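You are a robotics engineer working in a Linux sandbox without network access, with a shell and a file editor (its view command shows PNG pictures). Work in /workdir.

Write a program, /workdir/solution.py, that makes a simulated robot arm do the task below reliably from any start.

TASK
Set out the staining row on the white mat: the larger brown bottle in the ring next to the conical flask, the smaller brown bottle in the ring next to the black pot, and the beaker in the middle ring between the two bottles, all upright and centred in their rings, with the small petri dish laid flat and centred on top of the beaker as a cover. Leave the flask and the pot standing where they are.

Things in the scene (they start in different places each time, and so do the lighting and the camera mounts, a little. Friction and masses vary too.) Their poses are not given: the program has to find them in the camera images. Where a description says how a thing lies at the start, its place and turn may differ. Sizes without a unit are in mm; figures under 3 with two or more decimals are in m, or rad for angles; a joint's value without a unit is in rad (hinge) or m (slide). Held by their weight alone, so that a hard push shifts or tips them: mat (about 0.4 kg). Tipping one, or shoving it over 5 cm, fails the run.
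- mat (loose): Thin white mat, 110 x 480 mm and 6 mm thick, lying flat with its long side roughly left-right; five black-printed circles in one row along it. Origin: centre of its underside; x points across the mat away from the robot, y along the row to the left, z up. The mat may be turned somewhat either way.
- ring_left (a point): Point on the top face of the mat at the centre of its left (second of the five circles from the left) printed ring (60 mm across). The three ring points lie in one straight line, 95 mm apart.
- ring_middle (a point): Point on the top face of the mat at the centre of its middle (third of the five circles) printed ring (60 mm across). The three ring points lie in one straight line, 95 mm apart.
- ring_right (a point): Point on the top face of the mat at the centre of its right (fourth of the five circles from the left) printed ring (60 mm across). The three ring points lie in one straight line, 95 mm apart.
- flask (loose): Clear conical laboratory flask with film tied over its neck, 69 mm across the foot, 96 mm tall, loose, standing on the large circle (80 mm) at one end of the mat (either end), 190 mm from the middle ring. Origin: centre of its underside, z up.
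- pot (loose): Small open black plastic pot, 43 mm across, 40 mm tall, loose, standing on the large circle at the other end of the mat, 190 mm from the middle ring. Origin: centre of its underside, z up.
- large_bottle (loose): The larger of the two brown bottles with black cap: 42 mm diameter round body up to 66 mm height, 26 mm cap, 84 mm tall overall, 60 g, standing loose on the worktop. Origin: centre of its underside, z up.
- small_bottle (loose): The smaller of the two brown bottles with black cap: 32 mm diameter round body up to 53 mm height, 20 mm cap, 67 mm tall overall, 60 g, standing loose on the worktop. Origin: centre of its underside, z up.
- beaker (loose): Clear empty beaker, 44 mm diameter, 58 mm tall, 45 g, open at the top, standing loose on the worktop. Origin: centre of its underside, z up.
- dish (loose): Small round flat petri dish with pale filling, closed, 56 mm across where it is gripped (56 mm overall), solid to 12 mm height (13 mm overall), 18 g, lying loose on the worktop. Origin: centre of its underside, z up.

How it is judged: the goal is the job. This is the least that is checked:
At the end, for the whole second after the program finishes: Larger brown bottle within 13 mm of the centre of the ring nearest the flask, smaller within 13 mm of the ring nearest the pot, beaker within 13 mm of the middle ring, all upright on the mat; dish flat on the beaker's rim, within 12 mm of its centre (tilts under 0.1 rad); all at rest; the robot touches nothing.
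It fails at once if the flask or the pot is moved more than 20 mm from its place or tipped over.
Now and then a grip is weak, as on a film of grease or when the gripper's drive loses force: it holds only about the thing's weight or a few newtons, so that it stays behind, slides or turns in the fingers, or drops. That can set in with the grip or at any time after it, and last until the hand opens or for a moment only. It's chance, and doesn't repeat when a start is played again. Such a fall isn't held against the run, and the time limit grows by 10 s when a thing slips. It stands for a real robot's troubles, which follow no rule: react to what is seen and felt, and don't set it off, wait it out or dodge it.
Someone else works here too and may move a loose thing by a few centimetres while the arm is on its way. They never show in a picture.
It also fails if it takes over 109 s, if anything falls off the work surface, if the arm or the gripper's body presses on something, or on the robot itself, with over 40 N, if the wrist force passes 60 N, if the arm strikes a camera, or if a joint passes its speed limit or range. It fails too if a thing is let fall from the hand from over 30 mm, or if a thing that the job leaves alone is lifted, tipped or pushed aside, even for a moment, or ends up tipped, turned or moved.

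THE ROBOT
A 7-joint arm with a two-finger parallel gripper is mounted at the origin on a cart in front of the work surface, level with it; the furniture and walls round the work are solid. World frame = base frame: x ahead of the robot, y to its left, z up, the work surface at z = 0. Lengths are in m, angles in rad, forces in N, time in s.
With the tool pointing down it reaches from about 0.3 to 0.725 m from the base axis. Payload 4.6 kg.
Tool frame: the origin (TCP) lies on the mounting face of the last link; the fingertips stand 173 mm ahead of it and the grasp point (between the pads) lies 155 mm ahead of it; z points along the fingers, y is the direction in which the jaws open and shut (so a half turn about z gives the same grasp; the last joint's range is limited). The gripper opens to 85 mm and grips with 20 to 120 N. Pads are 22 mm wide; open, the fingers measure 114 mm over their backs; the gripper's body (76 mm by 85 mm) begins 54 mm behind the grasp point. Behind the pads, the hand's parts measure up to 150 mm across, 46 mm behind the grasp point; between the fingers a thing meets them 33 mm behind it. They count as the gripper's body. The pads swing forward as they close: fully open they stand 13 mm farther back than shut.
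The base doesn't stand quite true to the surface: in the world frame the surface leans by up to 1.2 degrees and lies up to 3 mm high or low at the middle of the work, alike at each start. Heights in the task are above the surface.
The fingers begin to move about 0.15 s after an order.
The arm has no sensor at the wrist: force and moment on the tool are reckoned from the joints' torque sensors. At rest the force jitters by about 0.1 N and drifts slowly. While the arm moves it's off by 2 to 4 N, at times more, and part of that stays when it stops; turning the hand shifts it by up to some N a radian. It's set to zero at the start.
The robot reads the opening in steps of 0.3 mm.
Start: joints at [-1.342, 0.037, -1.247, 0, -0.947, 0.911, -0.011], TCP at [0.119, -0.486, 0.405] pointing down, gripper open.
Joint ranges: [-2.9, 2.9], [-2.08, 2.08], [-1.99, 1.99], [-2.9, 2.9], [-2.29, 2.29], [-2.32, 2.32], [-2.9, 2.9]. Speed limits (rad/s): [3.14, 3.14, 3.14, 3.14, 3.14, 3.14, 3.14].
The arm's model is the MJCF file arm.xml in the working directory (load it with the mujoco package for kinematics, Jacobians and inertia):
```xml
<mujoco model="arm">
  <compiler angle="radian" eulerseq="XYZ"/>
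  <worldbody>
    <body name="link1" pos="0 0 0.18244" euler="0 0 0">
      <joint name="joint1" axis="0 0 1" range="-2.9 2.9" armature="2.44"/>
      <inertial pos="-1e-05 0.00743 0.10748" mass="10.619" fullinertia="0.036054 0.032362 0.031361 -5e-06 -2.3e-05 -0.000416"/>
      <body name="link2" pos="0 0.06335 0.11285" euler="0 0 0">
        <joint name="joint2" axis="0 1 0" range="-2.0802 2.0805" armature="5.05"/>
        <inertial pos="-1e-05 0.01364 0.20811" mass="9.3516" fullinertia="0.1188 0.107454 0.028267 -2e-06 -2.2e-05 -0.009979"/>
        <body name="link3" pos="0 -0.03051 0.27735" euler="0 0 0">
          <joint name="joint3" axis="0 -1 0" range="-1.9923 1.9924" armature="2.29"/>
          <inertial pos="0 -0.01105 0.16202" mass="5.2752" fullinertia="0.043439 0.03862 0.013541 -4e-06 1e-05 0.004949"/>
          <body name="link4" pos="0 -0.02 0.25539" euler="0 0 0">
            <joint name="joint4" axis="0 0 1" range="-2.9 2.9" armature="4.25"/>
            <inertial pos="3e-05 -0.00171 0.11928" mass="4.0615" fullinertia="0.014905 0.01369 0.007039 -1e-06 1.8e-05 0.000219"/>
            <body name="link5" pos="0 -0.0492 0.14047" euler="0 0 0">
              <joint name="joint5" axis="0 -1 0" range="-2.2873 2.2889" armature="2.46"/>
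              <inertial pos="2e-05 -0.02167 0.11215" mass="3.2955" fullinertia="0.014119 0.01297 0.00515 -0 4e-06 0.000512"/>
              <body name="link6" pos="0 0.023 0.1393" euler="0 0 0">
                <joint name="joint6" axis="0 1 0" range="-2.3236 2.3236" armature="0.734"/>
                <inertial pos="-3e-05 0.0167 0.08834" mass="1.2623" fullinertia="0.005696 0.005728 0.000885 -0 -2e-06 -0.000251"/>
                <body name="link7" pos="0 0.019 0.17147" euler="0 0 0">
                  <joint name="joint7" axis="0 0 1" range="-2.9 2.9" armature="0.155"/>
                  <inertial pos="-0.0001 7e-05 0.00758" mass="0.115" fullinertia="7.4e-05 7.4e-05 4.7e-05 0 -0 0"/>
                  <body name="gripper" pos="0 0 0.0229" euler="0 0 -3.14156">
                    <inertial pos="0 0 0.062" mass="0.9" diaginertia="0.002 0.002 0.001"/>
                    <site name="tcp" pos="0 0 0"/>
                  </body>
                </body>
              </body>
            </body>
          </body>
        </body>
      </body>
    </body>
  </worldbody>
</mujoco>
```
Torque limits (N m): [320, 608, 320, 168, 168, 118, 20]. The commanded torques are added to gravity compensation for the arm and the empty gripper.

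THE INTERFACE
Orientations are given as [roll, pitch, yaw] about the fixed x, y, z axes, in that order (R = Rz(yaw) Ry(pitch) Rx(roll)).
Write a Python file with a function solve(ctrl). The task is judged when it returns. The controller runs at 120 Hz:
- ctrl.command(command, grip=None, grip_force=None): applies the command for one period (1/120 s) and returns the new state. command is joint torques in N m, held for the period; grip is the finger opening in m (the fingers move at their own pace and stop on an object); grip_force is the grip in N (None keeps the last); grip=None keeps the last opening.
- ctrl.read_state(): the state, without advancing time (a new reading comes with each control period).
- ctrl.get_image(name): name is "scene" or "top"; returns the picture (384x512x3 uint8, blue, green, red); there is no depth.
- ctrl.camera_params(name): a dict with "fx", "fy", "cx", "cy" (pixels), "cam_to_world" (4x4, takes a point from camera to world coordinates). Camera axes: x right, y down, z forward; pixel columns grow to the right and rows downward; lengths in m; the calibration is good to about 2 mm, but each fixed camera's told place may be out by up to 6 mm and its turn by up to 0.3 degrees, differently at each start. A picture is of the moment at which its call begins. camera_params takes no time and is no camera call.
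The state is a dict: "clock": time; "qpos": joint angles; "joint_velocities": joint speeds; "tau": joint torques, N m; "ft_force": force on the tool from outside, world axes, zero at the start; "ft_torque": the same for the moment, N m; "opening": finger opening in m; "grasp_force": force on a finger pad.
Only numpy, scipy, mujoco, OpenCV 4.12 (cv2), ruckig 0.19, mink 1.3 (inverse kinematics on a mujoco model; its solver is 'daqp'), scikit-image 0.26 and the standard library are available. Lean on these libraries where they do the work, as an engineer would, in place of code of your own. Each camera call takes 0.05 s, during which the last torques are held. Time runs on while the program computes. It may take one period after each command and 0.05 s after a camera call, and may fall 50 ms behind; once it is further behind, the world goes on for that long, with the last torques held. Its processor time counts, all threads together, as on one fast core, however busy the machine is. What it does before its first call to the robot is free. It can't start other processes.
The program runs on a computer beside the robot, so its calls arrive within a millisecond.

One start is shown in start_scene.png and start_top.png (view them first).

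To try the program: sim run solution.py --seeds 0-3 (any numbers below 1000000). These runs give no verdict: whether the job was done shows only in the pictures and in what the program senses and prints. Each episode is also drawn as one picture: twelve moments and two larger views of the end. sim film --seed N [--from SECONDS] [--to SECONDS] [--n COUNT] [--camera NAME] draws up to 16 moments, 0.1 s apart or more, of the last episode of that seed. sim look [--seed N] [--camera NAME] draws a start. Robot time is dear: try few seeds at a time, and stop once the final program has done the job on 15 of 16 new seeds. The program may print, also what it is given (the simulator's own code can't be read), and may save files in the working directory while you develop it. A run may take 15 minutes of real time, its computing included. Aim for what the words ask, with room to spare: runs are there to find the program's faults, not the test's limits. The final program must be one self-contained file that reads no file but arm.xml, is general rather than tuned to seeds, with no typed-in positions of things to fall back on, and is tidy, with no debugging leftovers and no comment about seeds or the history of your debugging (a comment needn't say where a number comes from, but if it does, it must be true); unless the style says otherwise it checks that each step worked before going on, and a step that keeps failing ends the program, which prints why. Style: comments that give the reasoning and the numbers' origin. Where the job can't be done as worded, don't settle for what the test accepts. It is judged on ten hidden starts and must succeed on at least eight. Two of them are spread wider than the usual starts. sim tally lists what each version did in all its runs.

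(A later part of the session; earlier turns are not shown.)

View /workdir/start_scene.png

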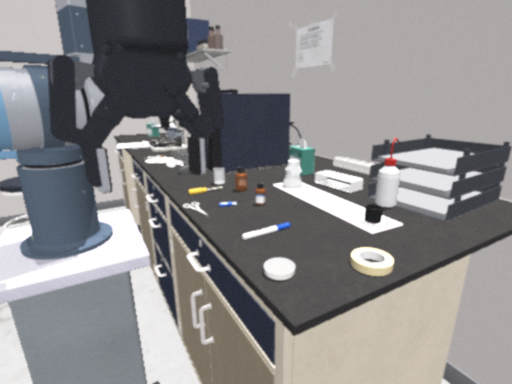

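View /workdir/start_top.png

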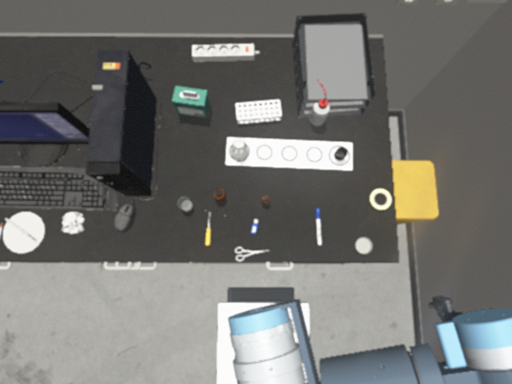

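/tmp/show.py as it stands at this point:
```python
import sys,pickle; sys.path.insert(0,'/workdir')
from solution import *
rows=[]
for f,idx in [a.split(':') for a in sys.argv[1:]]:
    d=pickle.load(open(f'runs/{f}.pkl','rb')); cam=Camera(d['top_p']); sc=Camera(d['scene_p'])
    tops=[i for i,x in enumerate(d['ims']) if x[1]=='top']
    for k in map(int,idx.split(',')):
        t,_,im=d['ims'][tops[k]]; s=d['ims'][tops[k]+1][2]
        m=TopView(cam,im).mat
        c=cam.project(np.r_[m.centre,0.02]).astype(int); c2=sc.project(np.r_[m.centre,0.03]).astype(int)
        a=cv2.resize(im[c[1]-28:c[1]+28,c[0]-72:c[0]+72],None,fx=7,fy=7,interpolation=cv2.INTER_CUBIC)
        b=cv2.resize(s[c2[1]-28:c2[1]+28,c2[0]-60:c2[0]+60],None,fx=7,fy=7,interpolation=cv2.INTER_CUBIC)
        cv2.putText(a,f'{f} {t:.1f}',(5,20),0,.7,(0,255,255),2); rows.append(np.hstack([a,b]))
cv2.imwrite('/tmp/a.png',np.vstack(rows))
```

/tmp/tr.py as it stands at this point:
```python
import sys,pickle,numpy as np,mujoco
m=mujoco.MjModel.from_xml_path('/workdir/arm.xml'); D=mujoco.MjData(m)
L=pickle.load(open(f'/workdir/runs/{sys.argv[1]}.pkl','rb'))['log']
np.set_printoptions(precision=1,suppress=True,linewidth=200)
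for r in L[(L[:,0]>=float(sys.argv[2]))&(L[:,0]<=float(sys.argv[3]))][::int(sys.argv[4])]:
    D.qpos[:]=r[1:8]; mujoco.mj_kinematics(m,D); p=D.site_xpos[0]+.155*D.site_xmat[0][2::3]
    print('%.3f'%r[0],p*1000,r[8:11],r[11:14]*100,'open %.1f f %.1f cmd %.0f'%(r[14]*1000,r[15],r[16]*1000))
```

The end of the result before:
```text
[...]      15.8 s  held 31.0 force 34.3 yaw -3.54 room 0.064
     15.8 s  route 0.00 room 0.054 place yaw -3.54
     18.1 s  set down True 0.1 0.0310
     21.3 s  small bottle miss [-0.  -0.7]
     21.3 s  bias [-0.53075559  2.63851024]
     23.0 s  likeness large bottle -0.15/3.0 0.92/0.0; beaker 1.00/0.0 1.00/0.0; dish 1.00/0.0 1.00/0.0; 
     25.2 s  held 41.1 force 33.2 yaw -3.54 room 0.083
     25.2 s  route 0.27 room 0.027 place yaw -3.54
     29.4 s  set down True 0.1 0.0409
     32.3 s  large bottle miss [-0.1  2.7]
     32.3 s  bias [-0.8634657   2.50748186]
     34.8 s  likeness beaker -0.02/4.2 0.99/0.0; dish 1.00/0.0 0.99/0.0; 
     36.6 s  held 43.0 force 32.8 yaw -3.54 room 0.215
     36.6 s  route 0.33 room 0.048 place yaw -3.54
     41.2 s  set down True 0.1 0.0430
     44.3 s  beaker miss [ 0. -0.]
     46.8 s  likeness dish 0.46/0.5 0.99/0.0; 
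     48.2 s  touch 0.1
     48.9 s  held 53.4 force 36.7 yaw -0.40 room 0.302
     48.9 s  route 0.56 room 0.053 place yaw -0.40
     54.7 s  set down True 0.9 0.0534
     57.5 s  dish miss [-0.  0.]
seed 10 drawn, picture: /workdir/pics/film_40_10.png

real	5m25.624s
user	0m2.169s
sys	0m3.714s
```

```bash
cd /workdir; python3 /tmp/show.py b_4:-1 b_20:-1 b_11:-1 b_13:-1 b_25:-1 b_10:-1; grep sees runs/b_20.txt; python3 /tmp/tr.py b_4 54.2 55.2 6;  python3 /tmp/tr.py b_20 26.1 28 8; python3 /tmp/tr.py b_13 21.4 22.4 6; python3 /tmp/tr.py b_13 44.6 46.1 10
```

View /tmp/a.png

```text
      0.6 s  sees large bottle [ 431.8 -143.8] 0.82; small bottle [ 500.9 -329.9] 0.81; beaker [419.  39.] 0.97; dish [419.5 364.2] 0.92
     12.3 s  sees large bottle [ 410.1 -128.9] 0.82; small bottle [607.6 -66.8] 0.87; beaker [418.3  39.7] 0.97; dish [421.  365.5] 0.92
     22.1 s  sees large bottle [ 410.1 -128.9] 0.82; small bottle [610.3 -59.9] 0.84; beaker [418.3  39.7] 0.97; dish [420.5 365.2] 0.93
     30.3 s  sees large bottle [ 409.7 -128.3] 0.83; small bottle [610.3 -59.9] 0.85; beaker [418.3  39.7] 0.97; dish [420.5 365.2] 0.93
     42.5 s  sees large bottle [655.7 129.1] 0.83; small bottle [610.3 -59.9] 0.84; beaker [418.3  39.7] 0.97; dish [420.5 365.2] 0.93
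     52.7 s  sees large bottle [655.4 123.9] 0.81; small bottle [610.3 -59.9] 0.85; beaker [418.3  39.7] 0.97; dish [420.5 365.2] 0.93
     63.9 s  sees large bottle [655.4 123.8] 0.70; small bottle [610.3 -59.9] 0.85; beaker [632.7  32. ] 0.00; dish [420.5 365.2] 0.93
     76.1 s  sees large bottle [655.4 121.8] 0.67; small bottle [610.3 -59.9] 0.85; beaker [632.7  32. ] 0.00; dish [632.7  32. ] 0.00
54.200 [693.7   0.6  84.3] [-0.1  1.5  0.4] [23.3  3.4 -3.3] open 55.0 f 4.1 cmd 0
54.250 [693.7   0.6  83.9] [0.3 1.2 0.7] [21.3 -0.8 -5.2] open 55.0 f 4.1 cmd 0
54.300 [693.7   0.6  83.3] [0.  0.8 0.6] [16.4  3.5 -2.9] open 55.0 f 4.1 cmd 0
54.350 [693.7   0.6  82.7] [-0.   1.   0.4] [17.2  2.7 -2.8] open 55.0 f 4.1 cmd 0
54.400 [693.6   0.6  82.1] [0.3 0.9 0.3] [16.2 -2.1 -4.6] open 55.0 f 4.1 cmd 0
54.450 [693.6   0.6  81.5] [0.7 1.1 0.4] [19.6 -8.3 -6.9] open 55.0 f 4.1 cmd 0
54.500 [693.6   0.6  80.9] [0.5 1.1 0.8] [18.8 -6.8 -6. ] open 55.0 f 4.0 cmd 0
54.550 [693.6   0.6  80.3] [0.7 1.1 1. ] [19.9 -7.  -7.2] open 55.0 f 4.1 cmd 0
54.600 [693.6   0.6  79.7] [0.7 1.4 1.1] [23.3 -7.9 -8.8] open 55.0 f 4.1 cmd 0
54.650 [693.6   0.6  79.1] [0.2 1.3 1.6] [25.3 -0.1 -5.5] open 55.0 f 4.1 cmd 0
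54.700 [693.7   0.6  78.5] [0.5 2.2 1.8] [40.  -1.7 -9.5] open 55.0 f 4.1 cmd 0
54.750 [693.7   0.6  77.9] [0.3 2.2 1.8] [37.8  1.1 -7.4] open 55.0 f 4.1 cmd 0
54.800 [693.7   0.6  77.3] [0.3 1.7 1.7] [30.   0.3 -7.4] open 55.0 f 4.2 cmd 0
54.850 [693.7   0.6  76.7] [-0.1  1.6  1.6] [30.3  4.8 -5.9] open 55.0 f 4.2 cmd 0
54.900 [693.7   0.6  76.1] [-0.6  1.9  1.7] [34.7 12.8 -3.6] open 55.0 f 4.2 cmd 0
54.950 [693.7   0.6  75.5] [-0.3  1.7  2.2] [32.3 10.6 -3.8] open 55.0 f 4.1 cmd 0
55.000 [693.7   0.7  74.9] [-0.3  2.2  1.7] [39.   8.3 -5.4] open 55.0 f 4.1 cmd 0
55.050 [693.7   0.7  74.4] [-0.1  2.   0.9] [33.   6.3 -5.6] open 55.0 f 4.1 cmd 0
55.100 [693.8   0.7  74.3] [0.1 1.9 1.2] [33.   2.2 -6.9] open 55.0 f 4.1 cmd 0
55.150 [693.8   0.7  74.3] [0.  2.1 1.2] [36.6  2.9 -7.1] open 55.0 f 4.1 cmd 0
55.200 [693.8   0.7  74.3] [0.1 2.2 1.2] [37.3  2.1 -7.7] open 55.0 f 4.1 cmd 78
26.100 [ 409.9 -123.8   55.3] [-3.7  1.2 22.9] [ 39.5 102.5  -5.9] open 41.1 f 32.5 cmd 0
26.167 [ 409.9 -123.8   55.3] [-3.7  1.1 22.9] [ 39.3 102.9  -5.4] open 41.1 f 32.5 cmd 0
26.233 [ 410.  -123.8   55.4] [ 2.7 -0.6  0.6] [ 1.4 -7.7 -7.9] open 40.9 f 36.3 cmd 0
26.300 [ 410.4 -123.9   56.8] [ 2.1  0.6 -0.9] [  5.7  -6.  -17.3] open 41.1 f 28.7 cmd 0
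26.367 [ 410.5 -124.    59.1] [ 1.8  1.5 -1.3] [ 11.7  -1.9 -26.7] open 41.7 f 7.8 cmd 0
26.433 [ 410.3 -123.9   59.4] [ 2.4  1.2 -0. ] [  8.1  -8.5 -24.5] open 41.7 f 6.7 cmd 0
26.500 [ 410.1 -123.8   59.7] [ 2.8  0.9 -0.3] [  4.6 -13.4 -23.7] open 41.7 f 6.6 cmd 0
26.567 [ 410.  -123.8   59.7] [ 2.5  1.  -0.4] [  5.1 -10.8 -23. ] open 41.7 f 6.6 cmd 0
26.633 [ 410.  -123.8   59.7] [ 2.5  1.  -0.4] [  5.5 -11.  -23.5] open 41.7 f 6.6 cmd 0
26.700 [ 410.  -123.8   59.7] [ 2.7  1.  -0.1] [  6.3 -11.2 -23.8] open 41.7 f 6.6 cmd 0
26.767 [ 409.6 -123.7   59.2] [ 2.6  1.1 -0.2] [  6.8 -10.3 -25.5] open 41.7 f 6.6 cmd 0
26.833 [ 409.1 -123.5   58.2] [2.7 0.5 0.5] [  7.   -6.2 -20.4] open 41.7 f 6.6 cmd 0
26.900 [ 409.  -123.5   57.2] [2.2 0.2 1.2] [  9.3   3.7 -15.1] open 41.7 f 6.6 cmd 0
26.967 [ 409.2 -123.6   56.2] [1.5 0.5 1. ] [  9.8   5.4 -13.5] open 41.7 f 6.6 cmd 0
27.033 [ 409.5 -123.6   55.3] [1.4 0.5 0.3] [  7.1   1.2 -11.3] open 41.7 f 6.6 cmd 0
27.100 [ 409.7 -123.7   54.5] [1.1 0.5 1.9] [ 10.9  10.8 -11.5] open 41.7 f 6.6 cmd 0
27.167 [ 409.8 -123.7   53.7] [1.1 0.7 1.6] [ 10.4   7.  -13.9] open 41.7 f 6.6 cmd 0
27.233 [ 409.8 -123.8   52.9] [0.7 1.1 1.8] [ 14.3  11.8 -16.1] open 41.7 f 6.6 cmd 0
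27.300 [ 409.9 -123.8   52. ] [0.6 0.6 2.4] [ 14.8  18.2 -10.7] open 41.7 f 6.6 cmd 0
27.367 [ 409.9 -123.7   51.2] [1.  0.9 2.3] [ 15.5  15.2 -15.5] open 41.7 f 6.6 cmd 0
27.433 [ 409.9 -123.7   50.4] [0.8 1.  2.2] [ 17.   15.3 -15. ] open 41.7 f 6.6 cmd 0
27.500 [ 409.9 -123.7   49.6] [1.3 0.6 2.2] [ 13.   11.8 -14.1] open 41.7 f 6.6 cmd 0
27.567 [ 409.9 -123.7   49.2] [1.4 0.8 1.9] [ 13.5   9.7 -16.8] open 41.7 f 6.6 cmd 0
27.633 [ 409.9 -123.7   49.2] [1.5 0.9 1.7] [ 13.2   8.  -17.2] open 41.7 f 6.6 cmd 0
27.700 [ 409.9 -123.7   49.2] [1.5 0.9 1.8] [ 13.9   8.1 -17. ] open 41.7 f 6.6 cmd 64
27.767 [ 409.9 -123.7   49.2] [1.5 0.9 1.8] [ 13.2   8.6 -17.4] open 41.7 f 6.6 cmd 64
27.833 [ 409.9 -123.7   49.2] [1.6 1.  1.4] [ 13.    4.3 -18.3] open 43.0 f 0.0 cmd 64
27.900 [ 409.9 -123.7   49.2] [1.7 0.9 1.5] [ 12.4   4.4 -18.5] open 52.6 f 0.0 cmd 64
27.967 [ 409.9 -123.7   49.2] [1.7 1.  1.5] [ 12.1   4.2 -17.2] open 62.2 f 0.0 cmd 64
21.400 [700.  145.4  81. ] [1.6 0.9 1.1] [ 22.3  -4.2 -21.2] open 30.7 f 37.7 cmd 0
21.450 [699.9 145.4  79.5] [1.7 1.3 1. ] [ 23.4  -3.3 -22.4] open 30.7 f 37.7 cmd 0
21.500 [699.8 145.3  77.8] [2.3 0.5 1.2] [ 26.   -4.3 -32.2] open 30.7 f 37.7 cmd 0
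21.550 [699.7 145.4  76. ] [1.6 0.6 0.8] [ 22.9  -2.5 -23.9] open 30.7 f 37.7 cmd 0
21.600 [699.8 145.4  74.1] [1.9 0.9 0.1] [ 12.6  -3.  -25. ] open 30.7 f 37.7 cmd 0
21.650 [699.9 145.4  72.3] [1.9 1.2 0.6] [ 20.   -4.2 -22.3] open 30.7 f 37.7 cmd 0
21.700 [700.1 145.5  70.5] [0.9 1.1 1.2] [27.4 -4.8 -8.8] open 30.7 f 37.7 cmd 0
21.750 [700.2 145.5  68.7] [1.  1.2 1.6] [ 33.5  -7.1 -10.9] open 30.7 f 37.7 cmd 0
21.800 [700.2 145.5  67. ] [2.3 1.1 1.3] [ 29.1  -4.3 -29.9] open 30.7 f 37.7 cmd 0
21.850 [700.3 145.6  65.2] [2.  1.2 1.2] [ 26.9  -4.9 -25.3] open 30.7 f 37.7 cmd 0
21.900 [700.3 145.6  63.5] [2.  0.9 1.3] [ 30.1  -5.4 -27.8] open 30.7 f 37.7 cmd 0
21.950 [700.4 145.6  61.7] [1.8 1.4 1.3] [ 29.2  -4.7 -24.2] open 30.7 f 37.7 cmd 0
22.000 [700.4 145.6  60. ] [2.3 1.6 1.4] [ 29.9  -5.4 -29.8] open 30.7 f 37.7 cmd 0
22.050 [700.4 145.6  58.2] [2.  1.1 1. ] [ 24.5  -3.9 -25. ] open 30.7 f 37.7 cmd 0
22.100 [700.4 145.6  56.6] [2.3 1.3 0.7] [ 27.6  -5.5 -30.1] open 30.7 f 37.7 cmd 0
22.150 [700.4 145.6  55.9] [2.8 0.9 0.9] [ 29.4  -5.2 -38.5] open 30.7 f 37.7 cmd 0
22.200 [700.5 145.7  55.8] [2.8 1.1 1.3] [ 28.7  -5.6 -39.3] open 30.7 f 37.7 cmd 0
22.250 [700.6 145.7  55.7] [2.9 1.2 1.9] [ 33.5  -6.9 -38. ] open 30.7 f 37.7 cmd 0
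22.300 [700.6 145.7  55.2] [ 2.1  2.8 10.3] [ 58.6  -1.9 -33.6] open 30.7 f 38.8 cmd 0
22.350 [700.6 145.7  55.1] [2.  1.8 8. ] [ 36.7   5.9 -32.6] open 30.7 f 38.5 cmd 0
22.400 [700.6 145.7  55.1] [2.1 1.8 8.6] [ 38.2   5.2 -34.6] open 30.7 f 38.5 cmd 0
44.600 [683.9  51.7  70.4] [1.1 0.2 0.5] [ 13.   -2.7 -14.1] open 43.0 f 35.6 cmd 0
44.683 [683.9  51.7  67.4] [1.  0.7 0.3] [ 10.3  -2.2 -11.7] open 43.0 f 35.6 cmd 0
44.767 [684.   51.8  64.5] [0.8 0.9 0.4] [11.4 -1.8 -9.9] open 43.0 f 35.6 cmd 0
44.850 [684.   51.8  61.6] [1.1 2.3 1.1] [ 22.   -3.3 -10.7] open 43.0 f 35.6 cmd 0
44.933 [684.1  51.8  58.8] [1.1 1.6 1.2] [ 30.8  -6.4 -12. ] open 43.0 f 35.6 cmd 0
45.017 [684.1  51.8  57.7] [1.1 0.9 1.1] [ 23.7  -3.9 -12.5] open 43.0 f 35.6 cmd 0
45.100 [684.2  51.8  57.6] [0.9 0.8 1.4] [ 24.8  -3.7 -10.5] open 43.0 f 35.6 cmd 0
45.183 [684.1  51.8  56.5] [1.2 0.8 1.7] [ 30.5  -6.1 -15.2] open 43.0 f 35.6 cmd 0
45.267 [684.   51.9  55.6] [1.3 0.9 0.7] [ 18.8  -2.5 -17.2] open 43.0 f 35.6 cmd 0
45.350 [684.1  51.9  54.6] [2.1 0.9 0.3] [ 11.8  -2.5 -26.7] open 43.3 f 27.5 cmd 0
45.433 [684.2  51.9  53.6] [1.6 0.7 3.9] [ 19.4   5.  -24.2] open 43.3 f 23.6 cmd 0
45.517 [684.2  51.9  52.7] [1.2 0.6 4. ] [ 21.1   4.6 -21.6] open 43.3 f 24.0 cmd 0
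45.600 [684.2  51.9  51.7] [1.8 0.4 3.5] [ 14.4   3.3 -29.2] open 43.3 f 23.9 cmd 0
45.683 [684.2  51.9  50.6] [2.1 0.5 3.4] [ 14.8   2.1 -31.3] open 43.3 f 23.9 cmd 0
45.767 [684.2  51.9  49.6] [2.6 0.6 3.3] [ 12.5   0.5 -35.6] open 43.3 f 23.9 cmd 0
45.850 [684.2  51.9  48.6] [2.5 0.6 3.3] [ 10.9  -0.5 -34.9] open 43.3 f 23.9 cmd 0
45.933 [684.2  51.9  47.8] [2.8 0.6 3.2] [ 13.2  -0.8 -39.1] open 43.3 f 23.9 cmd 0
46.017 [684.2  51.9  47.7] [2.5 0.6 3.5] [ 14.9   2.9 -38.3] open 43.3 f 23.9 cmd 0
46.100 [684.2  51.9  47.7] [2.5 0.6 3.5] [ 15.1   2.  -38.4] open 43.3 f 23.9 cmd 66
```

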